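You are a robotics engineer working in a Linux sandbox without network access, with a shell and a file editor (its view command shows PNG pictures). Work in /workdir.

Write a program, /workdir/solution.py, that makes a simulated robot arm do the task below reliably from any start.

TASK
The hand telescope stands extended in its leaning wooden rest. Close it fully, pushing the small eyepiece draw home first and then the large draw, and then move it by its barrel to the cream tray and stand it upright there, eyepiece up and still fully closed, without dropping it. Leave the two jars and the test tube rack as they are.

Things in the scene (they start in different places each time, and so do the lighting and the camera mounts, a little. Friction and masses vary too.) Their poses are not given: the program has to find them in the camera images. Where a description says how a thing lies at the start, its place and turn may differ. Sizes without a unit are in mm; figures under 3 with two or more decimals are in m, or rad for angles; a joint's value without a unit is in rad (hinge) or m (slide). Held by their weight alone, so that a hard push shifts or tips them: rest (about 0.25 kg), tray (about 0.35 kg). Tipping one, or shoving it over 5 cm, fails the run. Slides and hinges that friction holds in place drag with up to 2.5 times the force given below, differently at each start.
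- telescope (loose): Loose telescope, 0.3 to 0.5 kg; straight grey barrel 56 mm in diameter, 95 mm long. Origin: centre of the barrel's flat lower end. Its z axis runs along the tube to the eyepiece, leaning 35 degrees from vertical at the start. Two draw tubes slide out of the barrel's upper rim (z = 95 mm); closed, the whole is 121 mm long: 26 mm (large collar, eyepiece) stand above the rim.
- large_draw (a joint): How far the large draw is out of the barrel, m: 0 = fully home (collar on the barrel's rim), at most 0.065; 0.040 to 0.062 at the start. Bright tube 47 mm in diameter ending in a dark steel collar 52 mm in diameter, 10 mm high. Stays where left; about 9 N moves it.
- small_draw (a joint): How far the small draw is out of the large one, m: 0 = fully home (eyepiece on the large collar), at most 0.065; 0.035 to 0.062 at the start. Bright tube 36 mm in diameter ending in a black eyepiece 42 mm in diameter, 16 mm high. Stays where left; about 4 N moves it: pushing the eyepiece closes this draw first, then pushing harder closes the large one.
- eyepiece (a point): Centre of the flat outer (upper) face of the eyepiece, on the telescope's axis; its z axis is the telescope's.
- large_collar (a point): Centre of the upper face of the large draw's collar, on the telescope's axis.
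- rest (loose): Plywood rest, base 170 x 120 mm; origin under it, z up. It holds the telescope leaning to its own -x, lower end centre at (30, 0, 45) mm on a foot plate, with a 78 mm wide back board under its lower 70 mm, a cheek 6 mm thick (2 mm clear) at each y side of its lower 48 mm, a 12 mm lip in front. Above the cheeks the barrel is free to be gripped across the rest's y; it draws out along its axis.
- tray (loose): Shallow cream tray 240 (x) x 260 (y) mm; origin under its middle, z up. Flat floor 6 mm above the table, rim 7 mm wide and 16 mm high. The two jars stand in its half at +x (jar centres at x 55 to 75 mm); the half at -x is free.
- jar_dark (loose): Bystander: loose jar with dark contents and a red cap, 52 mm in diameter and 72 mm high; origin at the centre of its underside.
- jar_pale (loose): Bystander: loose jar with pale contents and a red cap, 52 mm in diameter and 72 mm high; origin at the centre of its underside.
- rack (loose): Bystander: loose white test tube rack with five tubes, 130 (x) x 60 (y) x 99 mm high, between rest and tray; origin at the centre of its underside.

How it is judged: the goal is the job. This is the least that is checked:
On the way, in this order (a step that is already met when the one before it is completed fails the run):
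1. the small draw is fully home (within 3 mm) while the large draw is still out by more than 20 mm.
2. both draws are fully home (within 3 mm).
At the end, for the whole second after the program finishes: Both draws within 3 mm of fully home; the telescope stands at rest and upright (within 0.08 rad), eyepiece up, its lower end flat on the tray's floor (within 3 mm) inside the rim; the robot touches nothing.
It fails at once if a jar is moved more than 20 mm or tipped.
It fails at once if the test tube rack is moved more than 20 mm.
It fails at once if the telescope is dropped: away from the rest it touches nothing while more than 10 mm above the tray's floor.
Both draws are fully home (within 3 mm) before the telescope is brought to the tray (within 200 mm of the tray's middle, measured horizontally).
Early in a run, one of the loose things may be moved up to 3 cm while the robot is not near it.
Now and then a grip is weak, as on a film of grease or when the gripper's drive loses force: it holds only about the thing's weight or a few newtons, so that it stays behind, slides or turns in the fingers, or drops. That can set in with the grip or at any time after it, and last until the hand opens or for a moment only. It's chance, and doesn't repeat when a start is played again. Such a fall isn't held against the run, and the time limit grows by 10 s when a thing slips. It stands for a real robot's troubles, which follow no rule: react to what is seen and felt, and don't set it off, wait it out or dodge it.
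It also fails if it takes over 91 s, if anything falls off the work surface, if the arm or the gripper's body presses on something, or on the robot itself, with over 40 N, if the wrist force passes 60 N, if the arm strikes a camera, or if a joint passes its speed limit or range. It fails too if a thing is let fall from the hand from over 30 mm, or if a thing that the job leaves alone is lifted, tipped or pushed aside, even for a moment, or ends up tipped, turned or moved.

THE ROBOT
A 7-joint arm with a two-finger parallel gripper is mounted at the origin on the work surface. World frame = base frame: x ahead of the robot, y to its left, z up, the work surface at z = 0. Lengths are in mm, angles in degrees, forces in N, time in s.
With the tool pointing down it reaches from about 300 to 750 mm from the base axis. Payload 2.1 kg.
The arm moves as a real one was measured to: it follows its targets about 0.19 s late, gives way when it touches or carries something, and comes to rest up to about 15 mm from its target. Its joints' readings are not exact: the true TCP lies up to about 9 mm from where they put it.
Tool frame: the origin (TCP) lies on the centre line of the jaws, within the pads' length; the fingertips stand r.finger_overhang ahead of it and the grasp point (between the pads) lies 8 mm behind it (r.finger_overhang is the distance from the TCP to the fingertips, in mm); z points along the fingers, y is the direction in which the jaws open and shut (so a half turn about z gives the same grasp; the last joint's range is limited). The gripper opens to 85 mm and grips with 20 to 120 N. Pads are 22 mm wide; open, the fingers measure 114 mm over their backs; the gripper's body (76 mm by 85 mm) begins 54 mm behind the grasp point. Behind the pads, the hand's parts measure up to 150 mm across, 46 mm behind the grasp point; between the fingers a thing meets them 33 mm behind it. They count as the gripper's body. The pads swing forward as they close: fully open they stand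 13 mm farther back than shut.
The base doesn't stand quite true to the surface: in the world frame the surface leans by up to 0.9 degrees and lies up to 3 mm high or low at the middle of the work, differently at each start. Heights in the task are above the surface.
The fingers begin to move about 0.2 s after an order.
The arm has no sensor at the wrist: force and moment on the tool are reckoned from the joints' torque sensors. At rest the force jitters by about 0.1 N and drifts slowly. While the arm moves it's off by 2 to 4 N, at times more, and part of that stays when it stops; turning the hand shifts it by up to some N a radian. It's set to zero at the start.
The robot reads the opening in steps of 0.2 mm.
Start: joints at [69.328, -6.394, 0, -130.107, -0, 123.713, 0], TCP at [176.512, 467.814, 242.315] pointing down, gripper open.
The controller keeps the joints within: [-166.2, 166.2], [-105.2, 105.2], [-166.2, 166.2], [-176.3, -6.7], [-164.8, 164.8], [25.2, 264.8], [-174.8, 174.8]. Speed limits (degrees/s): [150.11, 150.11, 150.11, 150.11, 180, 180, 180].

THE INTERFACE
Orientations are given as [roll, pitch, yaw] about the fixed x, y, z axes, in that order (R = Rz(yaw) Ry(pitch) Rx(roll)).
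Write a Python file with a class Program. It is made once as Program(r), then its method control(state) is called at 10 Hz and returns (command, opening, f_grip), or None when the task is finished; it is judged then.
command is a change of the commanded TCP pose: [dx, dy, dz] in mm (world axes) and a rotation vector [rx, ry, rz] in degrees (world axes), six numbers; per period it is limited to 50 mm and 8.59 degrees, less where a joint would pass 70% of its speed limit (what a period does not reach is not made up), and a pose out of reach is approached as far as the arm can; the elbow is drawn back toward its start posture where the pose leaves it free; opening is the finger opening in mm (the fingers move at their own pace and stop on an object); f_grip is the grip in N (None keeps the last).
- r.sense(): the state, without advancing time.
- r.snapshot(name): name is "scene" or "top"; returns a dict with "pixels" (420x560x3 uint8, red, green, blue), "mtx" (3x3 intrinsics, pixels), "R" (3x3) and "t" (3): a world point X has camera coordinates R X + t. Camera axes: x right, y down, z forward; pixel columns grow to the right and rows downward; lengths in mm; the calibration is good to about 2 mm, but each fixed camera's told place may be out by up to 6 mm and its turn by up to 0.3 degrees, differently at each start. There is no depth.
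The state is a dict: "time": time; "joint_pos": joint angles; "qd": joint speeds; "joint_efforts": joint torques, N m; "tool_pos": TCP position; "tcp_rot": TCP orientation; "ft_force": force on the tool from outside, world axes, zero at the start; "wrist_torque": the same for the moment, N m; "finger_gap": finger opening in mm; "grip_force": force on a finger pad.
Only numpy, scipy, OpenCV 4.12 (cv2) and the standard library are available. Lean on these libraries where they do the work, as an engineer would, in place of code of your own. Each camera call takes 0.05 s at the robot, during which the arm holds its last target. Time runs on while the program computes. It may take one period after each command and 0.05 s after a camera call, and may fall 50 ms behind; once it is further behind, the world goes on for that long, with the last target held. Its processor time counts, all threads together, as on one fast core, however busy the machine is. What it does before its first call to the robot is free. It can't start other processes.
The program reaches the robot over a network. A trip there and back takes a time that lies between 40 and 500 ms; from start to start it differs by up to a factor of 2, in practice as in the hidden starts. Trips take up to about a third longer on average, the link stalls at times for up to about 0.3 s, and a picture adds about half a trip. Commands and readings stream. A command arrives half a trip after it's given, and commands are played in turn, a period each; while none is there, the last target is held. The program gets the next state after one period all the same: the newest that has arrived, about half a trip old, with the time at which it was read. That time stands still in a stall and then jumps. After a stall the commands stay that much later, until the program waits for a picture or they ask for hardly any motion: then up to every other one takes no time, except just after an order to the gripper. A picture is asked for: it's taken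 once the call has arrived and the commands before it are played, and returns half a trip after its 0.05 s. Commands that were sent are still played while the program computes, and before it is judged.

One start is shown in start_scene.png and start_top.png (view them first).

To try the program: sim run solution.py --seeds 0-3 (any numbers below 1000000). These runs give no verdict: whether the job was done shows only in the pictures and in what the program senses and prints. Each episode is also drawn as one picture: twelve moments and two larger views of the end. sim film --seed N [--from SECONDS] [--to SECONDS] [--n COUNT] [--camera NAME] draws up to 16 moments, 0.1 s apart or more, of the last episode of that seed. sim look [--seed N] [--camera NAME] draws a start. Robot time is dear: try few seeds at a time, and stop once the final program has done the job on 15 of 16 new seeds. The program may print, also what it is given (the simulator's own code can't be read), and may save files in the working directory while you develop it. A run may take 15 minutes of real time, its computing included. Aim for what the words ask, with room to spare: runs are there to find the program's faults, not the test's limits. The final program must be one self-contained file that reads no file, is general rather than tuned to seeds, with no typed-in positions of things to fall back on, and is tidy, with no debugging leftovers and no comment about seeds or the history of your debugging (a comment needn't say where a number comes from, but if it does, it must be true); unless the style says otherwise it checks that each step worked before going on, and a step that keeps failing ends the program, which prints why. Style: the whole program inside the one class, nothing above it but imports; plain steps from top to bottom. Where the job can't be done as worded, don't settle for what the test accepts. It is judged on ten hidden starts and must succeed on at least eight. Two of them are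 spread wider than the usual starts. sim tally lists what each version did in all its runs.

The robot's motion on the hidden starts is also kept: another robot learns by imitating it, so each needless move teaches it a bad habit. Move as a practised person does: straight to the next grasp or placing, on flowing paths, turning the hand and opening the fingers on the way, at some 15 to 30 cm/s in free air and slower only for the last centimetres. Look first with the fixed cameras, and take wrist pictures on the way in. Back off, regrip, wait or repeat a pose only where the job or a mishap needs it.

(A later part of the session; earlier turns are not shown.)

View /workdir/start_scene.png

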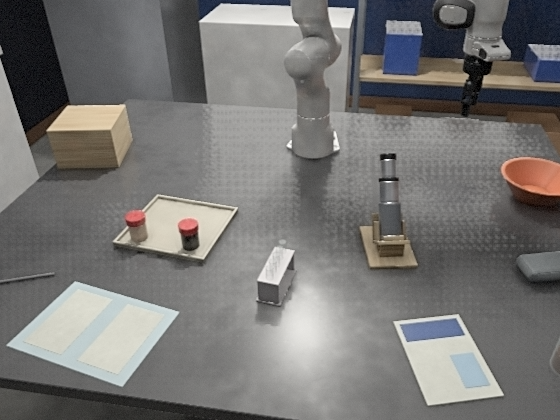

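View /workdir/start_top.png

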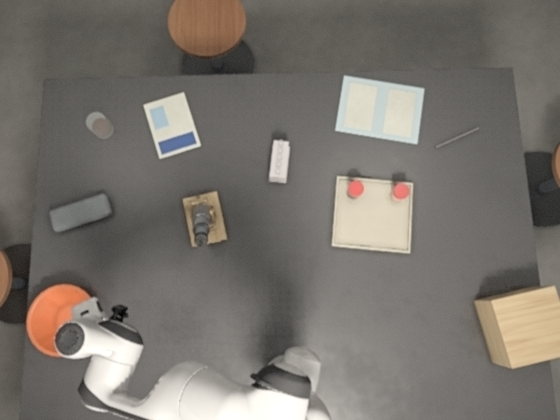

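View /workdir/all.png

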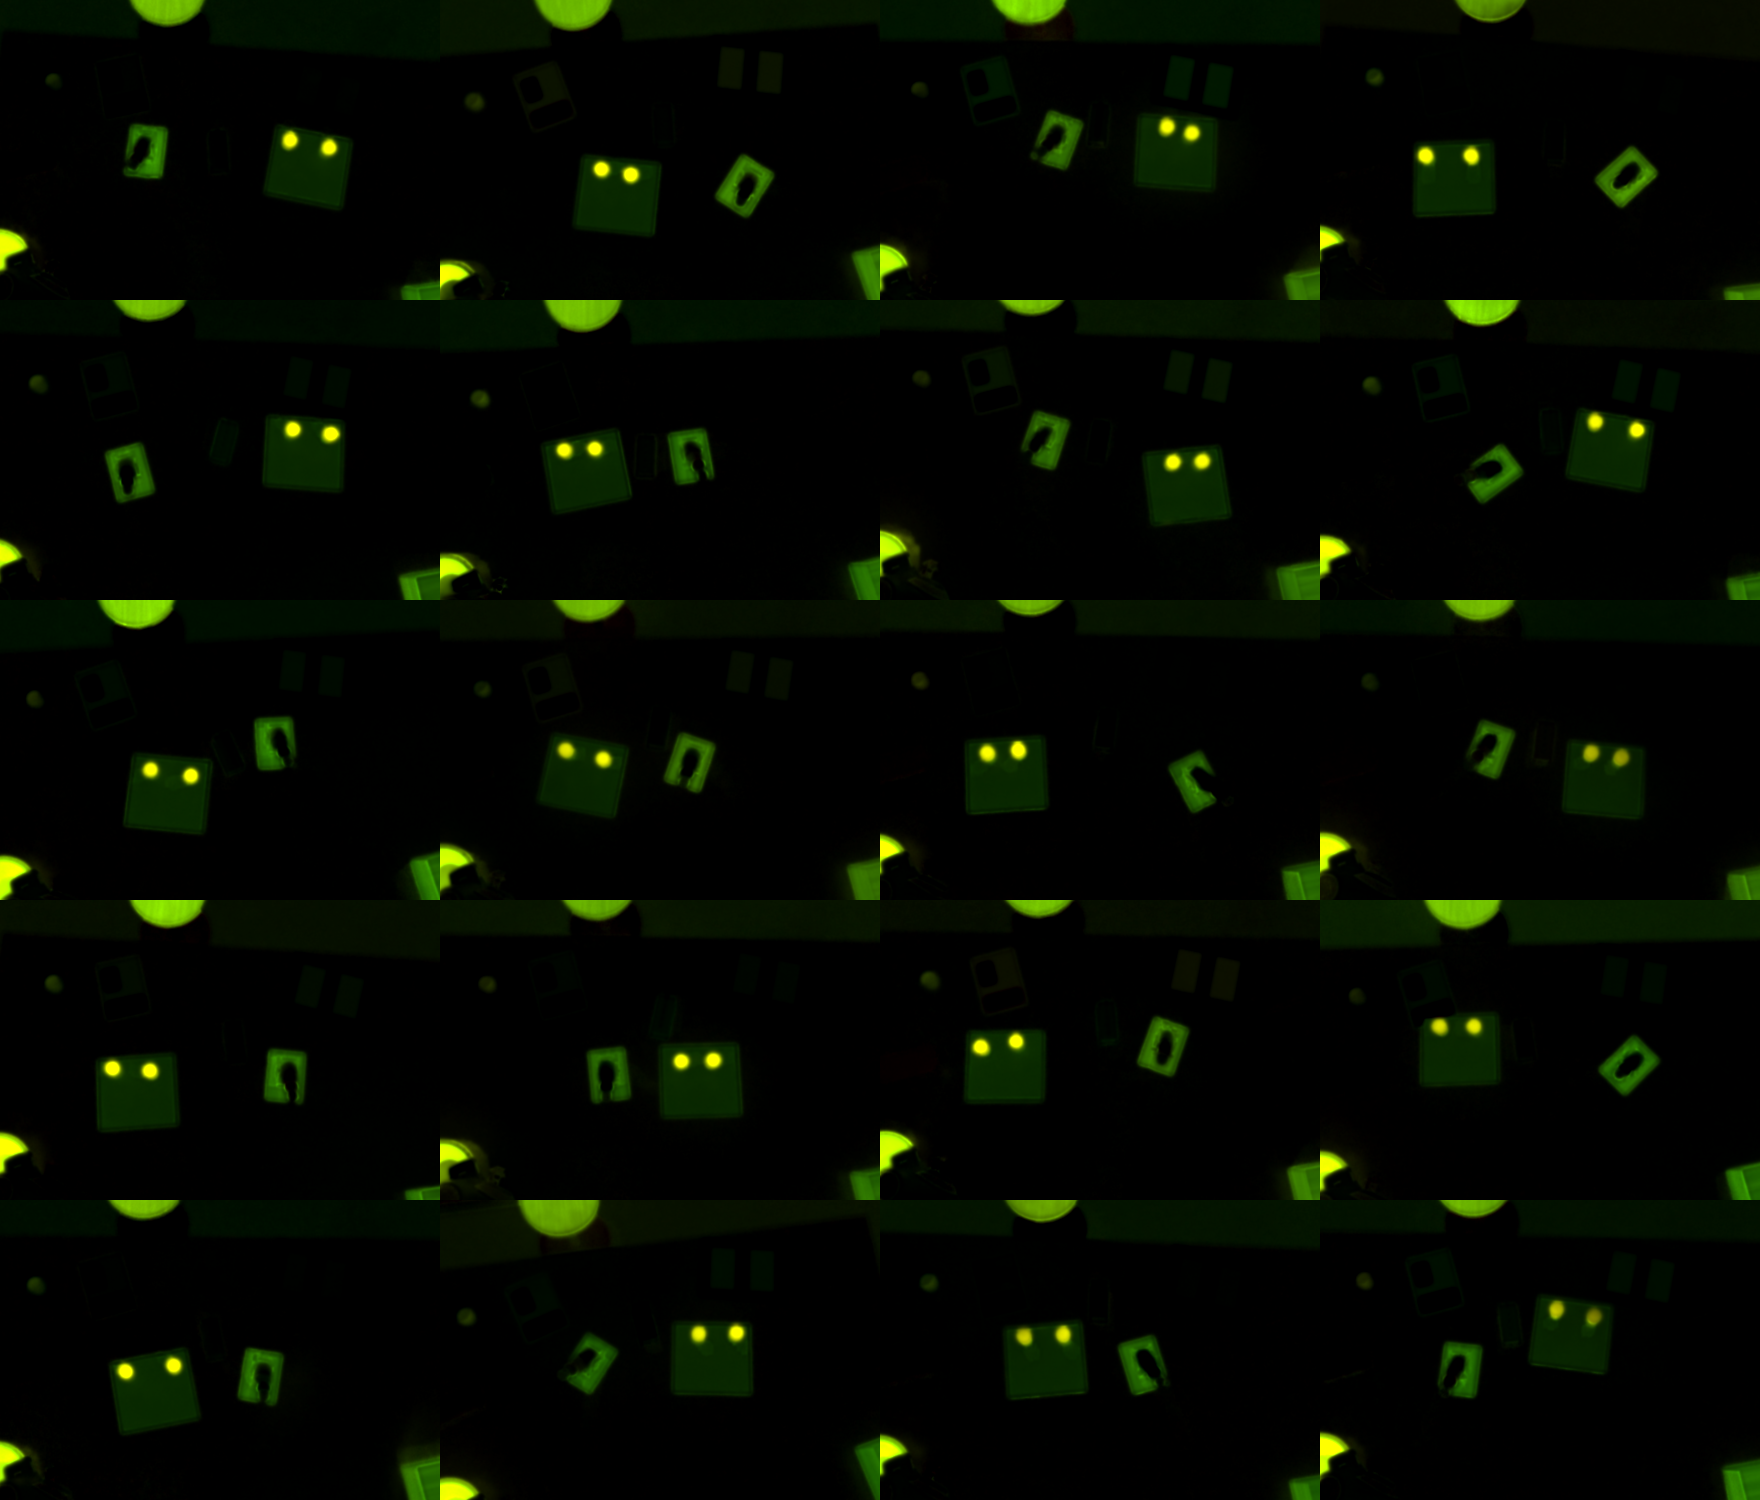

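```bash
cd /workdir; cat > per.py <<'E'
import numpy as np, cv2
from scipy import ndimage, optimize
from scipy.spatial.transform import Rotation as Rot
LEAN=np.radians(35)
def prep(shot):
    p=cv2.GaussianBlur(shot['pixels'].astype(np.float32),(0,0),0.7)
    s=p.sum(2)+30
    y=(p[...,0]-p[...,2])/s; r=(p[...,0]-p[...,1])/s
    v=dict(shot); v['eye']=-shot['R'].T@shot['t']
    v['yellow']=y-np.median(y[100:320,100:460]); v['red']=r-np.median(r[100:320,100:460])
    v['grey']=p.mean(2); v['log']=np.log(v['grey']+10)
    v['wood']=np.clip((v['yellow']-0.02)/0.08,0,1)
    v['cream']=np.clip(v['yellow']/0.035,0,1)
    return v
def proj(v,P):
    c=(np.asarray(P)@v['R'].T+v['t'])@v['mtx'].T
    return c[...,:2]/c[...,2:]
def samp(img,uv):
    return ndimage.map_coordinates(img,[uv[...,1],uv[...,0]],order=1,mode='nearest')
def rz(a): return np.array([[np.cos(a),-np.sin(a),0],[np.sin(a),np.cos(a),0],[0,0,1]])
def find_rect(v,img,size,z,step=5.):
    X,Y=np.meshgrid(np.arange(150,1000,step),np.arange(-700,700,step),indexing='ij')
    m=samp(img,proj(v,np.dstack([X,Y,X*0+z]))).astype(np.float32)
    h=int((np.hypot(*size)/2+20)/step); a,b=np.mgrid[-h:h+1,-h:h+1]*step
    ok=(np.hypot(X,Y)<850)&(X>280)
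    best=(-9,)
    for yaw in np.radians(np.arange(-90,90,6)):
        d=np.maximum(abs(a*np.cos(yaw)+b*np.sin(yaw))-size[0]/2,abs(-a*np.sin(yaw)+b*np.cos(yaw))-size[1]/2)
        i=(d<0)&(d>-25); o=(d>0)&(d<18)
        s=cv2.filter2D(m,-1,(i/i.sum()-o/o.sum()).astype(np.float32))*ok
        k=s.argmax()
        if s.flat[k]>best[0]: best=(s.flat[k],np.array([X.flat[k],Y.flat[k],yaw]))
    return best
def rect_edges(v,pose,size,h):
    R=rz(pose[2]); o=np.array([pose[0],pose[1],0]); e=(v['eye']-o)@R
    P=[];N=[]
    for ax in (0,1):
        for sg in (-1,1):
            t=np.arange(-size[1-ax]/2+5,size[1-ax]/2-4,4.)
            p=np.zeros((len(t),3)); p[:,ax]=sg*size[ax]/2; p[:,1-ax]=t; p[:,2]=0 if sg*e[ax]>size[ax]/2 else h
            n=np.zeros_like(p); n[:,ax]=sg
            P.append(p);N.append(n)
    return np.vstack(P),np.vstack(N)
def fit_rect(v,img,pose,size,h):
    P,N=rect_edges(v,pose,size,h)
    for w in (8,3.5):
        def cost(q):
            R=rz(q[2]/100); o=np.array([q[0],q[1],0])
            return np.mean(samp(img,proj(v,(P+w*N)@R.T+o))-samp(img,proj(v,(P-w*N)@R.T+o)))
        q=pose*[1,1,100]
        res=optimize.minimize(cost,q,method='Nelder-Mead',options=dict(initial_simplex=q+np.vstack([np.zeros(3),np.eye(3)*w*.7]),xatol=.1,fatol=1))
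        pose=res.x/[1,1,100]
    return -res.fun,pose
E
cat > t1.py <<'E'
from per import *
import pickle,time
ims=[]
for i in range(24):
    d=pickle.load(open(f'data/s{i}.pkl','rb')); t0=time.time()
    T,S=prep(d['top']),prep(d['scene'])
    s,p=find_rect(T,T['wood'],(170,120),10)
    a,pt=fit_rect(T,T['wood'],p,(170,120),10); b,ps=fit_rect(S,S['wood'],pt,(170,120),10)
    s2,p=find_rect(T,T['cream'],(240,260),16)
    if abs(p[2])>np.pi/4: p[2]-=np.sign(p[2])*np.pi/2
    a2,qt=fit_rect(T,T['cream'],p,(240,260),16); b2,qs=fit_rect(S,S['cream'],qt,(240,260),16)
    k=[1,1,57.3]
    np.set_printoptions(precision=1,suppress=True)
    print(i,'%.2f %.2f %.2f'%(s,a,b),pt*k,(ps-pt)*k,'| %.2f %.2f %.2f'%(s2,a2,b2),qt*k,(qs-qt)*k,'%.2f'%(time.time()-t0))
    row=[]
    for v,p in((T,pt),(S,ps)):
        R=rz(p[2]);o=np.array([p[0],p[1],0]); P,N=rect_edges(v,p,(170,120),10); P=P@R.T+o
        ax=R@[-np.sin(LEAN),0,np.cos(LEAN)]; f=o+R@[30,0,45]
        P=np.vstack([P,f+np.outer([0,95,121,150,200,245],ax)])
        c=proj(v,f+ax*70).astype(int)-60
        im=cv2.resize(v['pixels'][c[1]:c[1]+120,c[0]:c[0]+120],None,fx=3,fy=3,interpolation=cv2.INTER_CUBIC)
        for u in (proj(v,P)-c+.5)*3-.5: cv2.circle(im,tuple(np.round(u).astype(int)),1,(255,0,0),-1)
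        row.append(im)
    ims.append(np.hstack(row))
cv2.imwrite('all.png',np.vstack([np.hstack(ims[i*2:i*2+2]) for i in range(4)])[:,:,::-1])
E
python3 t1.py
```

View /workdir/all.png

```text
0 0.45 0.30 0.34 [650.7 184.3 -48.1] [-20.5   6.6   0.8] | 0.55 0.37 0.30 [ 672.5 -214.5    4.8] [-20.6  11.1   0.5] 0.49
1 0.46 0.27 0.38 [ 508.5 -302.7   38.8] [ 25.3 -12.5  -0.9] | 0.59 0.34 0.36 [591.9 169.6  -2. ] [10.1 -8.9  0.2] 0.34
2 0.47 0.30 0.30 [486.4 115.9 -43.7] [-1.1 15.6  0.7] | 0.55 0.35 0.34 [ 698.7 -189.1  -10.7] [-12.1  21.3   0.5] 0.35
3 0.47 0.26 0.32 [ 472.3 -202.8   23.4] [5.4 6.6 0.8] | 0.54 0.41 0.25 [477.9 241.4  -7.7] [ 9.9 10.7  4.1] 0.42
4 0.56 0.31 0.38 [628.5 260.9  -1.8] [-14.2  13.1   0.5] | 0.53 0.38 0.38 [ 614.6 -292.3   -7.6] [-9.7 -8.3  0.4] 0.39
5 0.62 0.34 0.35 [ 489.9 -285.9  -38.5] [ 1.9 -4.7  1.6] | 0.56 0.36 0.36 [491.4 135.9 -10.7] [-3.7 10.6  0.6] 0.39
6 0.47 0.26 0.39 [683.3 126.5 -18.9] [-3.5  9.3 -0.4] | 0.43 0.29 0.40 [ 649.2 -268.4   -3.6] [-0.8 -0.   0.2] 0.39
7 0.65 0.40 0.33 [ 566.8 -284.8  -43.1] [9.1 7.1 0.5] | 0.53 0.37 0.30 [511.9 306.2   7.8] [ 2.3  7.9 -0.5] 0.39
8 0.54 0.33 0.24 [557.9 293.8  17.6] [ 5.8 -3.7 -5.3] | 0.57 0.37 0.28 [ 645.2 -303.8   -2.9] [ 5.9 -1.  -1.1] 0.38
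9 0.47 0.29 0.36 [ 632.6 -119.3    6.4] [-14.5  15.    0.3] | 0.51 0.38 0.43 [597.1 244.5   9.5] [-11.2   3.9   0.2] 0.40
10 0.43 0.25 0.31 [652.4 172.9 -16. ] [-2.9 12.6  0.4] | 0.52 0.33 0.27 [ 509.7 -318.4    7.6] [ 2.7 19.6  0.6] 0.43
11 0.48 0.28 0.34 [555.6 175.5 -50.8] [-0.7 -1.5  0.2] | 0.51 0.36 0.36 [ 654.9 -240.1   -8.3] [ 4.9  4.6 -0.6] 0.41
12 0.50 0.27 0.40 [ 657.5 -196.    -0.3] [-7.6 -5.  -0.2] | 0.53 0.41 0.40 [492.1 182.7  -9. ] [12.  -6.1 -0.1] 0.38
13 0.53 0.22 0.32 [592.3 -99.9 -11.5] [-7.   1.9 -6.3] | 0.45 0.30 0.36 [542.7 262.5 -11.6] [-0.4  9.6  0.1] 0.41
14 0.38 0.23 0.23 [ 509.  -337.1   27.4] [9.9 3.6 0.4] | 0.56 0.42 0.33 [515.7 317.5   5.1] [ 4.5 -3.5 -0.1] 0.37
15 0.43 0.20 0.35 [627.6 192.7 -13. ] [ 1.2  1.2 -4.7] | 0.49 0.32 0.38 [ 523.5 -199.    -3.5] [12.4 -3.3 -0.1] 0.40
16 0.55 0.28 0.37 [ 581.9 -216.6   -2.6] [-2.3 11.8  0.8] | 0.55 0.38 0.40 [492.5 288.9   8.3] [-6.8  8.5 -0.6] 0.39
17 0.49 0.23 0.31 [540.1 201.7   7.9] [  4.2 -10.2   1.6] | 0.51 0.32 0.29 [ 513.8 -123.7    2.4] [18.6  6.9  0.7] 0.40
18 0.55 0.33 0.35 [ 631.2 -194.3  -19.1] [ 6.3 -5.7 -0.5] | 0.60 0.35 0.29 [559.8 334.3   2.2] [-8.  13.1 -0.6] 0.40
19 0.62 0.32 0.34 [ 592.  -307.3  -47.1] [ -6.5 -16.   -0.4] | 0.57 0.36 0.39 [652.9 276.8   0.8] [-12.9  -7.2   0.6] 0.42
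20 0.51 0.28 0.34 [ 541.7 -160.8   -9.8] [-10.3   2.7  -1. ] | 0.56 0.37 0.33 [488.6 205.9  11.3] [-0.3  2.   0.2] 0.39
21 0.37 0.21 0.30 [635.1 228.2 -39.5] [ 1.6 -6.1 -0.1] | 0.49 0.34 0.37 [ 592.7 -198.5   -9.3] [2.8 3.6 0.4] 0.34
22 0.40 0.26 0.27 [ 583.9 -134.7   18.8] [ 6.7  9.9 -0.6] | 0.54 0.38 0.29 [591.1 188.6   7.5] [ 9.6 21.6 -0.2] 0.34
23 0.44 0.22 0.33 [553.4 274.3  -5.3] [-8.6  8.3 -0.4] | 0.50 0.35 0.39 [ 673.8 -109.4   -6.6] [ 5.   3.9 -0.1] 0.37
```

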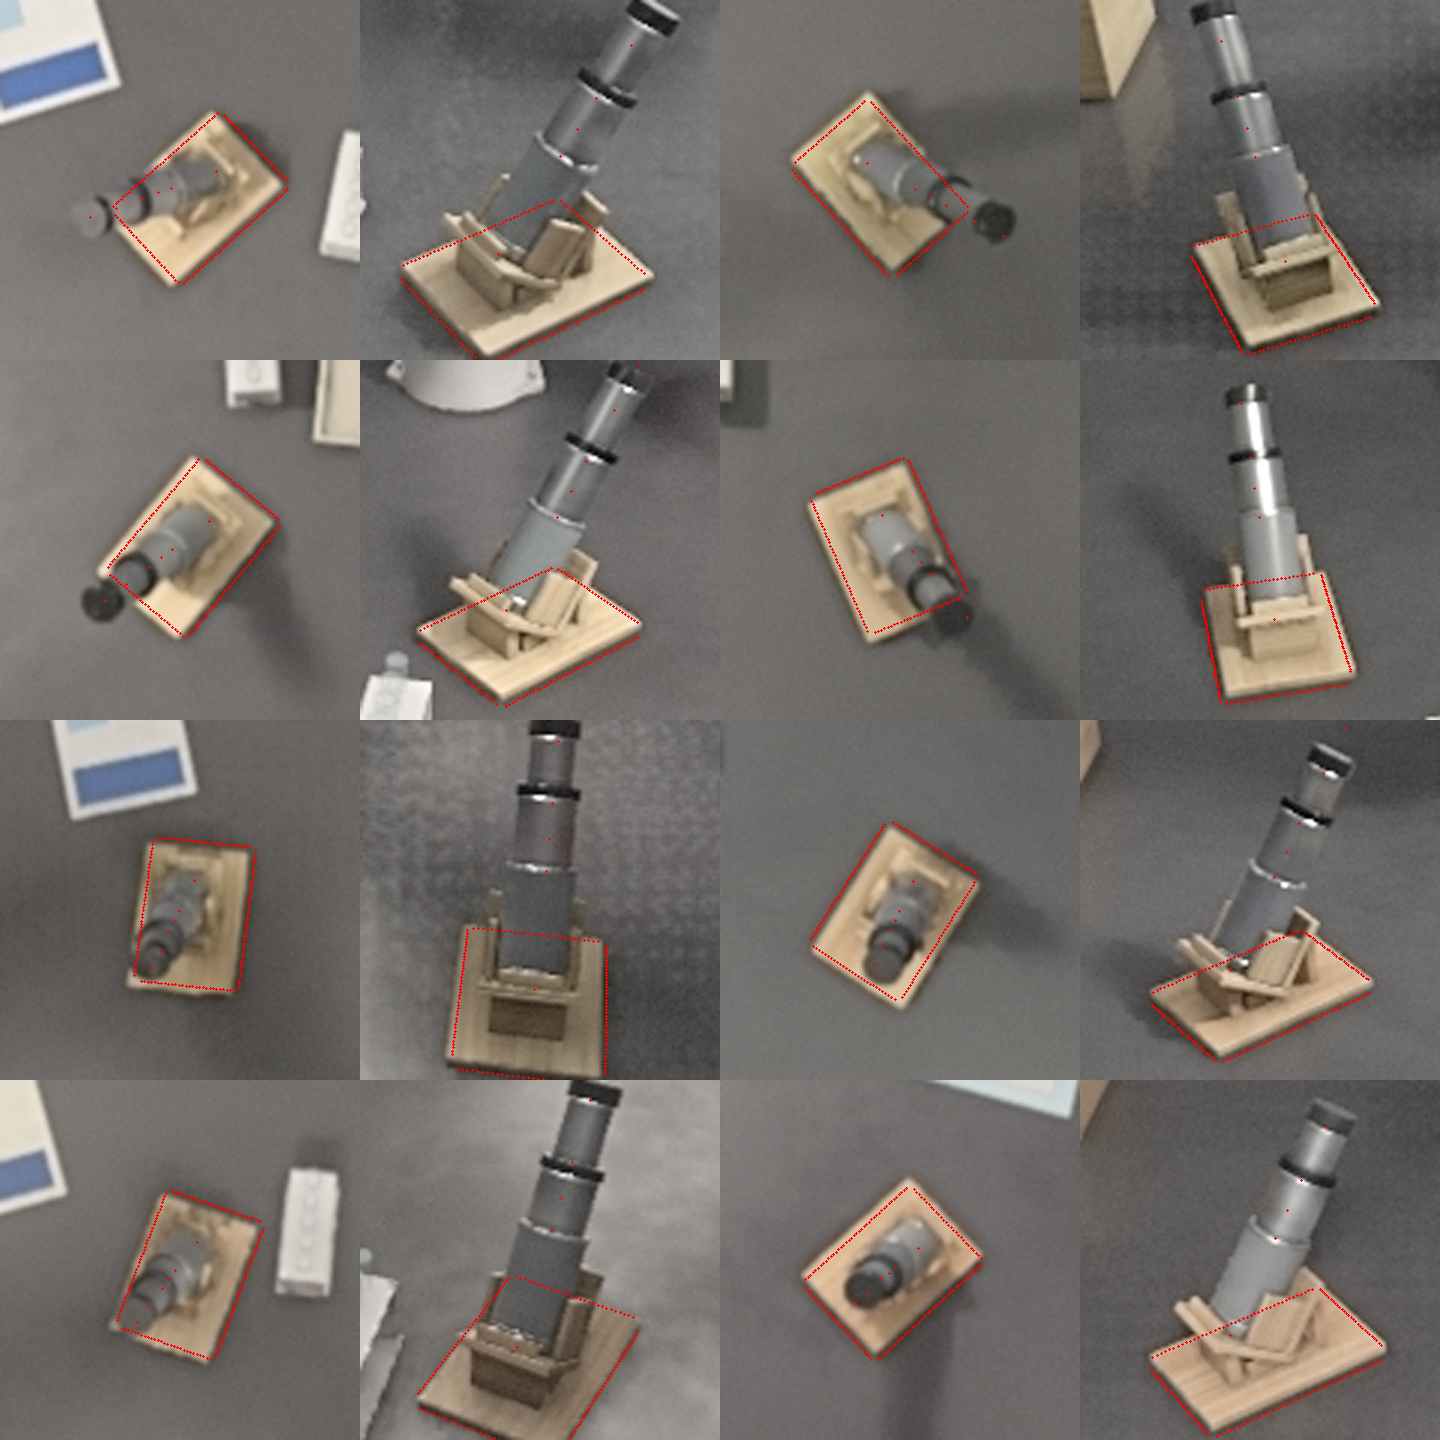

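```bash
cd /workdir; cat >> per.py <<'E'

_prep=prep
def prep(shot):
    v=_prep(shot)
    p=cv2.GaussianBlur(shot['pixels'].astype(np.float32),(0,0),0.7)
    w=np.median(p[100:320,100:460]/(p[100:320,100:460].mean(2,keepdims=True)+1),axis=(0,1))
    p=p/w
    v['warm']=p[...,0]-p[...,2]
    return v
def fit_rect(v,img,pose,size,h):
    P,N=rect_edges(v,pose,size,h)
    for w in (24,12,7):
        R=rz(pose[2]); o=np.array([pose[0],pose[1],0])
        t=np.arange(-w,w+.1,.5)
        W=(P[:,None]+t[:,None]*N[:,None])@R.T+o
        g=-ndimage.gaussian_filter1d(samp(img,proj(v,W)),3,axis=1,order=1,mode='nearest')
        k=g.argmax(1); s=g.max(1); 
        wt=np.clip(s/np.percentile(s,70),0,1)**2*(k>2)*(k<len(t)-3)
        E=W[np.arange(len(P)),k]
        def res(q):
            return wt*((((E-[q[0],q[1],0])@rz(q[2])-P)*N).sum(1)-q[3])
        r=optimize.least_squares(res,[*pose,0],loss='cauchy',f_scale=w/8,x_scale=[1,1,.01,1])
        pose=r.x[:3]
    return r.x[3],pose
E
sed -i "s/fit_rect(T,T\['[a-z]*'\]/fit_rect(T,T['warm']/; s/fit_rect(S,S\['[a-z]*'\]/fit_rect(S,S['warm']/" t1.py; python3 t1.py
```

View /workdir/all.png

```text
0 0.45 2.81 0.07 [650.6 194.2 -48.5] [-27.5  -1.6   1.6] | 0.55 0.45 0.25 [ 659.5 -214.     5.1] [-14.8   3.9   0.1] 0.42
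1 0.46 2.66 0.14 [ 517.7 -304.    38.6] [  8.9 -11.   -0.7] | 0.59 0.49 1.26 [578.  171.5  -2. ] [12.3 -5.8  0.3] 0.33
2 0.47 2.90 -0.34 [486.6 126.2 -43.7] [-8.   3.2  1.2] | 0.55 1.21 -3.47 [ 688.4 -184.7  -10. ] [ 6.6 16.5  0.3] 0.33
3 0.47 2.65 1.04 [ 462.9 -200.4   24.4] [ 5.1  5.3 -0.3] | 0.54 0.95 -0.66 [480.  243.1  -7.7] [ 7.5  5.2 -0. ] 0.32
4 0.56 2.29 1.34 [620.6 268.5  -2.1] [-11.8   1.6   0.8] | 0.53 4.17 -2.82 [ 606.  -298.1   -7.6] [-4.5 -1.4  0.6] 0.31
5 0.62 1.88 -1.00 [ 480.9 -287.5  -38.2] [ 3.1 -5.6  0.4] | 0.56 0.69 2.44 [482.6 141.6 -10.6] [ 6.9 -2.   0.5] 0.32
6 0.47 2.59 -0.14 [678.9 134.7 -19.2] [0.1 1.5 0.1] | 0.43 0.48 -3.53 [ 634.  -269.5   -3.6] [11.  -0.5 -0. ] 0.31
7 0.65 1.84 -0.37 [ 576.4 -283.7  -43.3] [-9.6  3.8  0. ] | 0.53 0.79 0.11 [516.  294.9   7.2] [-3.4  8.2  0.4] 0.31
8 0.54 2.52 -1.05 [553.4 286.3  17.4] [ 5.   0.5 -0.1] | 0.57 0.38 -2.37 [ 631.3 -304.9   -2.9] [14.7 -0.9 -0.3] 0.32
9 0.47 3.44 0.29 [ 624.8 -112.1    7. ] [-11.4   1.8   0. ] | 0.51 0.83 -0.63 [583.2 243.8   9.3] [-9.5  6.7  0.3] 0.40
10 0.43 2.85 0.03 [647.3 181.2 -16.6] [-3.2  4.2  1.2] | 0.52 4.02 -1.42 [ 501.2 -311.9    7.3] [2.8 7.1 0. ] 0.42
11 0.48 2.65 -1.45 [545.8 176.7 -50.4] [ 5.8 -5.4 -0.1] | 0.51 0.35 -3.28 [ 641.9 -223.7   -8.4] [14.5 -8.9 -0.2] 0.39
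12 0.50 2.42 -0.68 [ 650.9 -203.3    0.1] [-3.7 -2.8 -1.1] | 0.53 0.81 -2.67 [494.1 180.6  -8.8] [ 8.5 -5.  -0.4] 0.38
13 0.53 2.33 -0.99 [ 591.1 -100.8  -19.7] [-10.8   0.3  -0.4] | 0.45 1.29 0.24 [545.7 264.2 -11.4] [-4.4  2.6 -0.2] 0.38
14 0.38 2.85 1.38 [ 516.6 -339.3   28.1] [-1.5 -1.  -0.4] | 0.56 0.29 -1.29 [518.5 304.5   5.1] [18.   9.2  0.2] 0.41
15 0.43 2.20 -0.90 [622.4 194.4 -18. ] [ 1.8 -2.2  0.1] | 0.49 0.40 -2.83 [ 524.5 -200.5   -3.4] [16.3 -2.9  0. ] 0.41
16 0.55 2.35 -0.11 [ 575.7 -223.4   -1.5] [ 0.4 14.3 -0.2] | 0.55 0.60 -0.62 [480.5 284.9   8. ] [ 9.5  2.9 -0. ] 0.46
17 0.49 2.26 0.28 [534.9 194.2   8.3] [ 4.7 -8.3  0. ] | 0.51 3.63 1.82 [ 521.4 -122.6    2.5] [23.8  0.1  0.2] 0.43
18 0.55 2.28 -1.23 [ 635.5 -203.   -19.3] [-0.1  2.1 -0.4] | 0.60 0.34 -1.83 [546.9 336.2   1.6] [16.6  1.8  0.3] 0.45
19 0.62 1.75 -0.33 [ 591.4 -314.2  -47.4] [-11.9  -9.5  -0.3] | 0.57 0.22 1.96 [654.4 275.2   1. ] [ -8.2 -11.7   0.1] 0.44
20 0.51 2.54 -0.12 [ 533.9 -166.6  -10.2] [-4.5  5.4 -0.8] | 0.56 3.83 -2.37 [482.7 197.6  11.1] [11.2  1.9 -0.1] 0.43
21 0.37 2.76 1.10 [643.  229.5 -40.2] [-13.7  -7.7   0.3] | 0.49 1.13 -1.24 [ 594.9 -196.7   -8.9] [-2.1 -0.5 -0.1] 0.40
22 0.40 2.50 0.66 [ 592.1 -139.5   18.5] [-6.9  6.8 -0.2] | 0.54 1.05 2.53 [592.7 191.3   7.6] [-0.2 11.5 -0.1] 0.41
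23 0.44 2.66 1.42 [545.  268.3  -5.6] [-9.1  9.1  0.2] | 0.50 1.42 -2.06 [ 675.3 -112.    -6.6] [ 1.1  5.5 -0.3] 0.41
```

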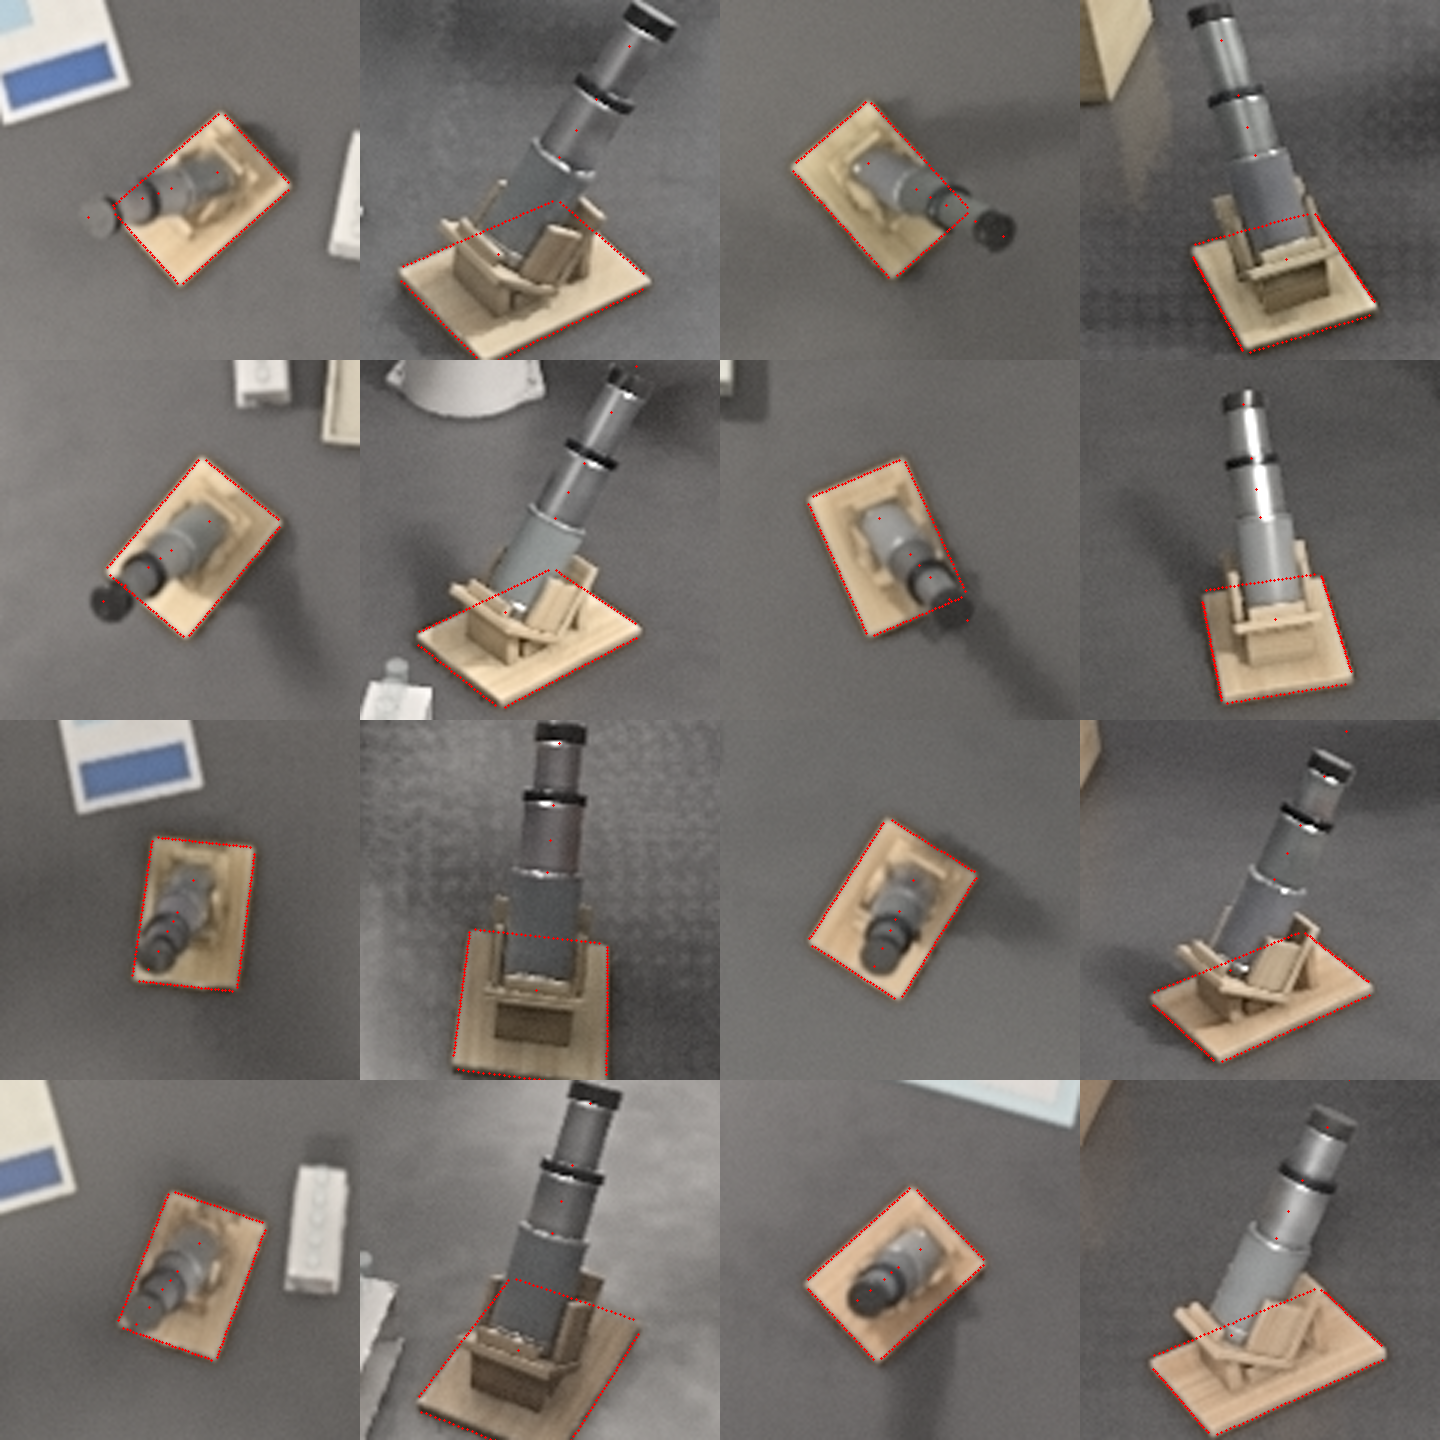

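```bash
cd /workdir; cat > kin.py <<'E'
import numpy as np
DH=[(0,333,0),(0,0,-90),(0,316,90),(82.5,0,90),(-82.5,384,-90),(0,0,90),(88,0,90)]
def frames(q):
    T=np.eye(4); out=[]
    for (a,d,al),t in zip(DH,np.radians(q)):
        ca,sa=np.cos(np.radians(al)),np.sin(np.radians(al)); c,s=np.cos(t),np.sin(t)
        T=T@np.array([[c,-s,0,a],[s*ca,c*ca,-sa,-sa*d],[s*sa,c*sa,ca,ca*d],[0,0,0,1]]); out.append(T)
    return out
if __name__=='__main__':
    print(frames([69.328,-6.394,0,-130.107,0,123.713,0])[-1].round(3))
E
python3 kin.py
cat > exp1.py <<'E'
import sys; sys.path.insert(0,'/workdir')
import pickle,time
exec(open('/workdir/per.py').read())
class Program:
    def __init__(s,r):
        s.r=r; s.g=s.steps(); s.log=[]; s.pics=[]; s.tag=''
    def control(s,st):
        s.st=st
        out=next(s.g,None)
        s.log.append(dict(st,cp=s.p.copy(),cR=s.R.as_matrix(),tag=s.tag,op=s.op))
        if out is None:
            fn='data/e_%d.pkl'%int(time.time()*1e6); print(fn); pickle.dump((s.log,s.pics),open(fn,'wb'))
        return out
    def go(s,p,R,T,lin=False):
        p0,R0=s.p.copy(),s.R; rv=(R*R0.inv()).as_rotvec(); n=int(T*10)
        for i in range(1,n+1):
            u=i/n; u=u if lin else u*u*(3-2*u)
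            q=p0+(p-p0)*u; Q=Rot.from_rotvec(rv*u)*R0
            c=np.r_[q-s.p,(Q*s.R.inv()).as_rotvec(degrees=True)]; s.p,s.R=q,Q
            yield c,s.op,40
    def snap(s):
        d={n:s.r.snapshot(n) for n in('scene','top')}; d['state']=s.r.sense(); s.pics.append(d); return d
    def steps(s):
        s.p=np.array(s.st['tool_pos']); s.R=Rot.from_euler('xyz',s.st['tcp_rot'],degrees=True); s.op=85
        d=s.snap(); T,S=prep(d['top']),prep(d['scene'])
        _,p=find_rect(T,T['wood'],(170,120),10)
        _,pt=fit_rect(T,T['warm'],p,(170,120),10); _,ps=fit_rect(S,S['warm'],pt,(170,120),10)
        p=pt+(ps-pt)*[.2,.5,.5]; print(p)
        R=rz(p[2]); ax=R@[-np.sin(LEAN),0,np.cos(LEAN)]; f=np.r_[p[:2],0]+R@[30,0,45]
        y=-R[:,1]; Rt=Rot.from_matrix(np.c_[np.cross(y,-ax),y,-ax])
        s.pics[0]['geo']=(f,ax,R)
        s.op=0; s.tag='app'
        yield from s.go(f+ax*290,Rt,3); s.tag='w'; yield from s.go(s.p,s.R,1.5)
        s.snap()
        e=f+ax*290-s.st['tool_pos']; Re=Rt*Rot.from_euler('xyz',s.st['tcp_rot'],degrees=True).inv(); print(e,Re.as_rotvec(degrees=True))
        s.tag='corr'; yield from s.go(s.p+e,Re*s.R,.3); yield from s.go(s.p,s.R,1)
        s.tag='push'
        while -(s.st['ft_force']@-ax)<30 and (s.p-f)@ax>90:
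            h=(s.st['tool_pos']-f)@ax
            yield from s.go(s.p-ax*(4 if h>165 else 1),s.R,.1,True)
        s.tag='hold'; yield from s.go(s.p,s.R,.8); s.snap()
        s.tag='back'; yield from s.go(s.p+ax*40,s.R,1); s.op=85; yield from s.go(s.p,s.R,1.5); s.snap()
E
sim run exp1.py --seeds 4-5
```

```text
[[ 3.53000e-01  9.36000e-01  0.00000e+00  1.76512e+02]
 [ 9.36000e-01 -3.53000e-01 -0.00000e+00  4.67816e+02]
 [ 0.00000e+00  0.00000e+00 -1.00000e+00  5.11715e+02]
 [ 0.00000e+00  0.00000e+00  0.00000e+00  1.00000e+00]]
seed 4: ran (21.95 s, 0.18 s of it while the program computed)
  peaks (forces smoothed over 0.04 s; joint_speed as a share of its limit): {'wrist_N': 14.32, 'joint_speed': 0.19}
  printed:
    [ 6.18280812e+02  2.69300864e+02 -2.89242493e-02]
    [5.51271929 4.57999539 3.57634287] [ 0.77983434 -0.89529114  0.03943579]
    data/e_1799215431558474.pkl
seed 5: ran (22.27 s, 0.15 s of it while the program computed)
  peaks (forces smoothed over 0.04 s; joint_speed as a share of its limit): {'wrist_N': 16.19, 'joint_speed': 0.34}
  printed:
    [ 481.53546578 -290.32295335   -0.66261515]
    [ 3.02084327 -1.33550648  3.54942079] [ 0.05813327 -0.84252625 -0.1413197 ]
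    data/e_1799215431334607.pkl
seed 4 drawn, picture: /workdir/pics/film_26_4.png
seed 5 drawn, picture: /workdir/pics/film_26_5.png
2 run
```

View /workdir/pics/film_26_4.png

```bash
cd /workdir; cat > pl.py <<'E'
import pickle,sys,numpy as np
import matplotlib; matplotlib.use('Agg'); import matplotlib.pyplot as plt
from scipy.spatial.transform import Rotation as Rot
fs=sys.argv[1:]
fig,A=plt.subplots(4,len(fs),figsize=(18,14),squeeze=False)
for j,fn in enumerate(fs):
    log,pics=pickle.load(open(fn,'rb')); f,ax,R=pics[0]['geo']; B=np.c_[np.cross(R[:,1],ax),R[:,1],ax]
    t=np.array([l['time'] for l in log]); P=(np.array([l['tool_pos'] for l in log])-f)@B; C=(np.array([l['cp'] for l in log])-f)@B
    F=np.array([l['ft_force'] for l in log])@B
    A[0,j].plot(t,P[:,2],'.-',t,C[:,2]); A[1,j].plot(t,P[:,:2],'.-',t,C[:,:2]); A[1,j].set_ylim(-15,15); A[2,j].plot(t,F,'.-')
    A[3,j].plot(t,[(Rot.from_euler('xyz',l['tcp_rot'],degrees=True)*Rot.from_matrix(l['cR']).inv()).as_rotvec(degrees=True)@B for l in log]); A[3,j].set_ylim(-3,3)
for a in A.flat:a.grid()
plt.tight_layout();plt.savefig('all.png',dpi=90)
E
python3 pl.py data/e_1799215431558474.pkl data/e_1799215431334607.pkl
```

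View /workdir/all.png

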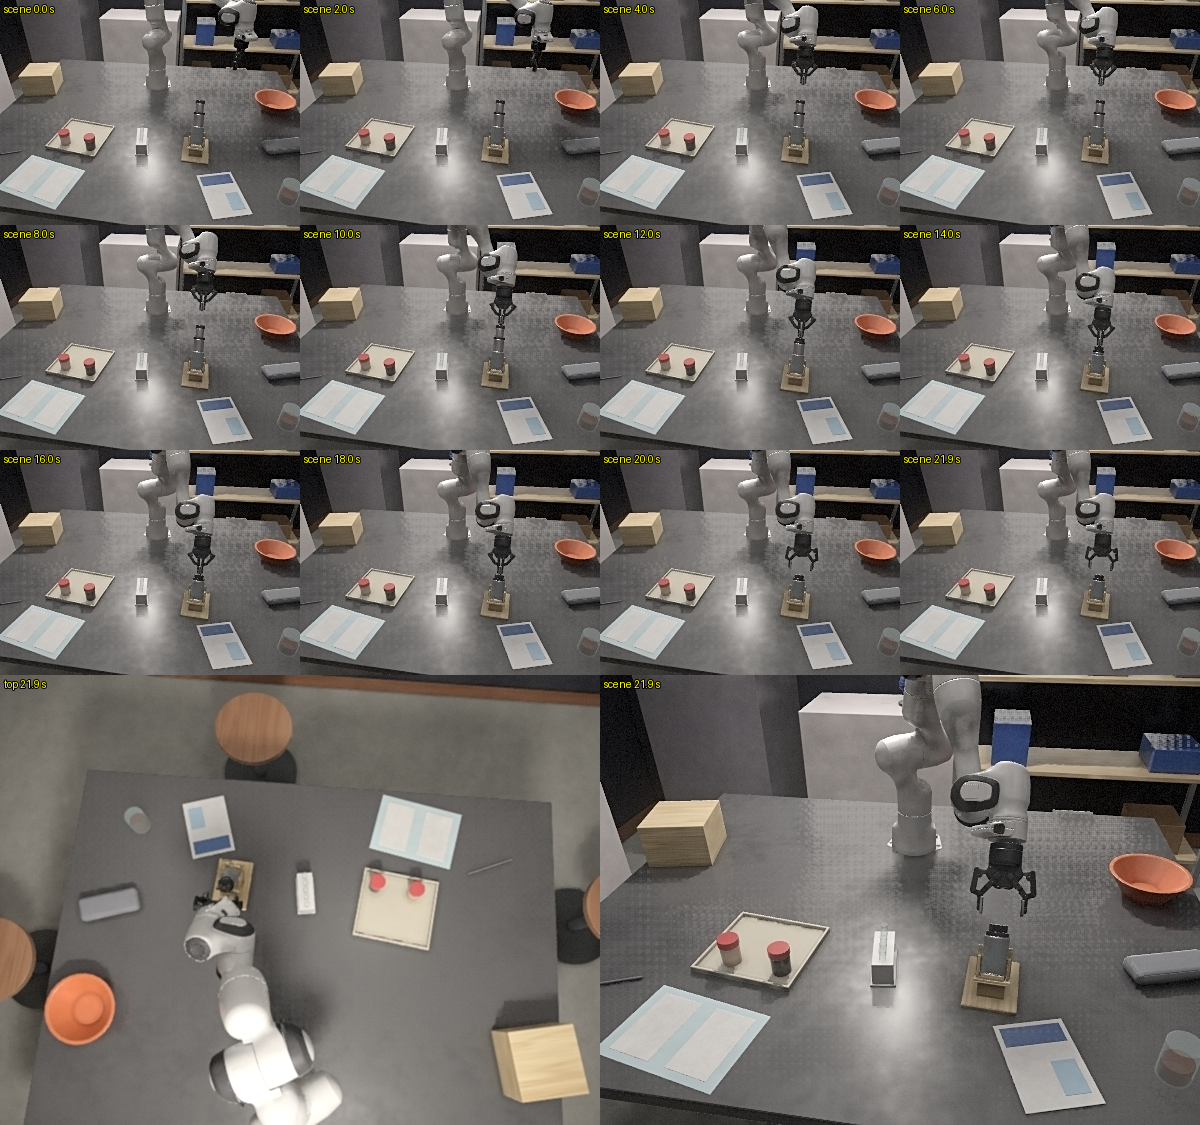

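```text
Traceback (most recent call last):
  File "/workdir/pl.py", line 2, in <module>
    import matplotlib; matplotlib.use('Agg'); import matplotlib.pyplot as plt
    ^^^^^^^^^^^^^^^^^
ModuleNotFoundError: No module named 'matplotlib'
```

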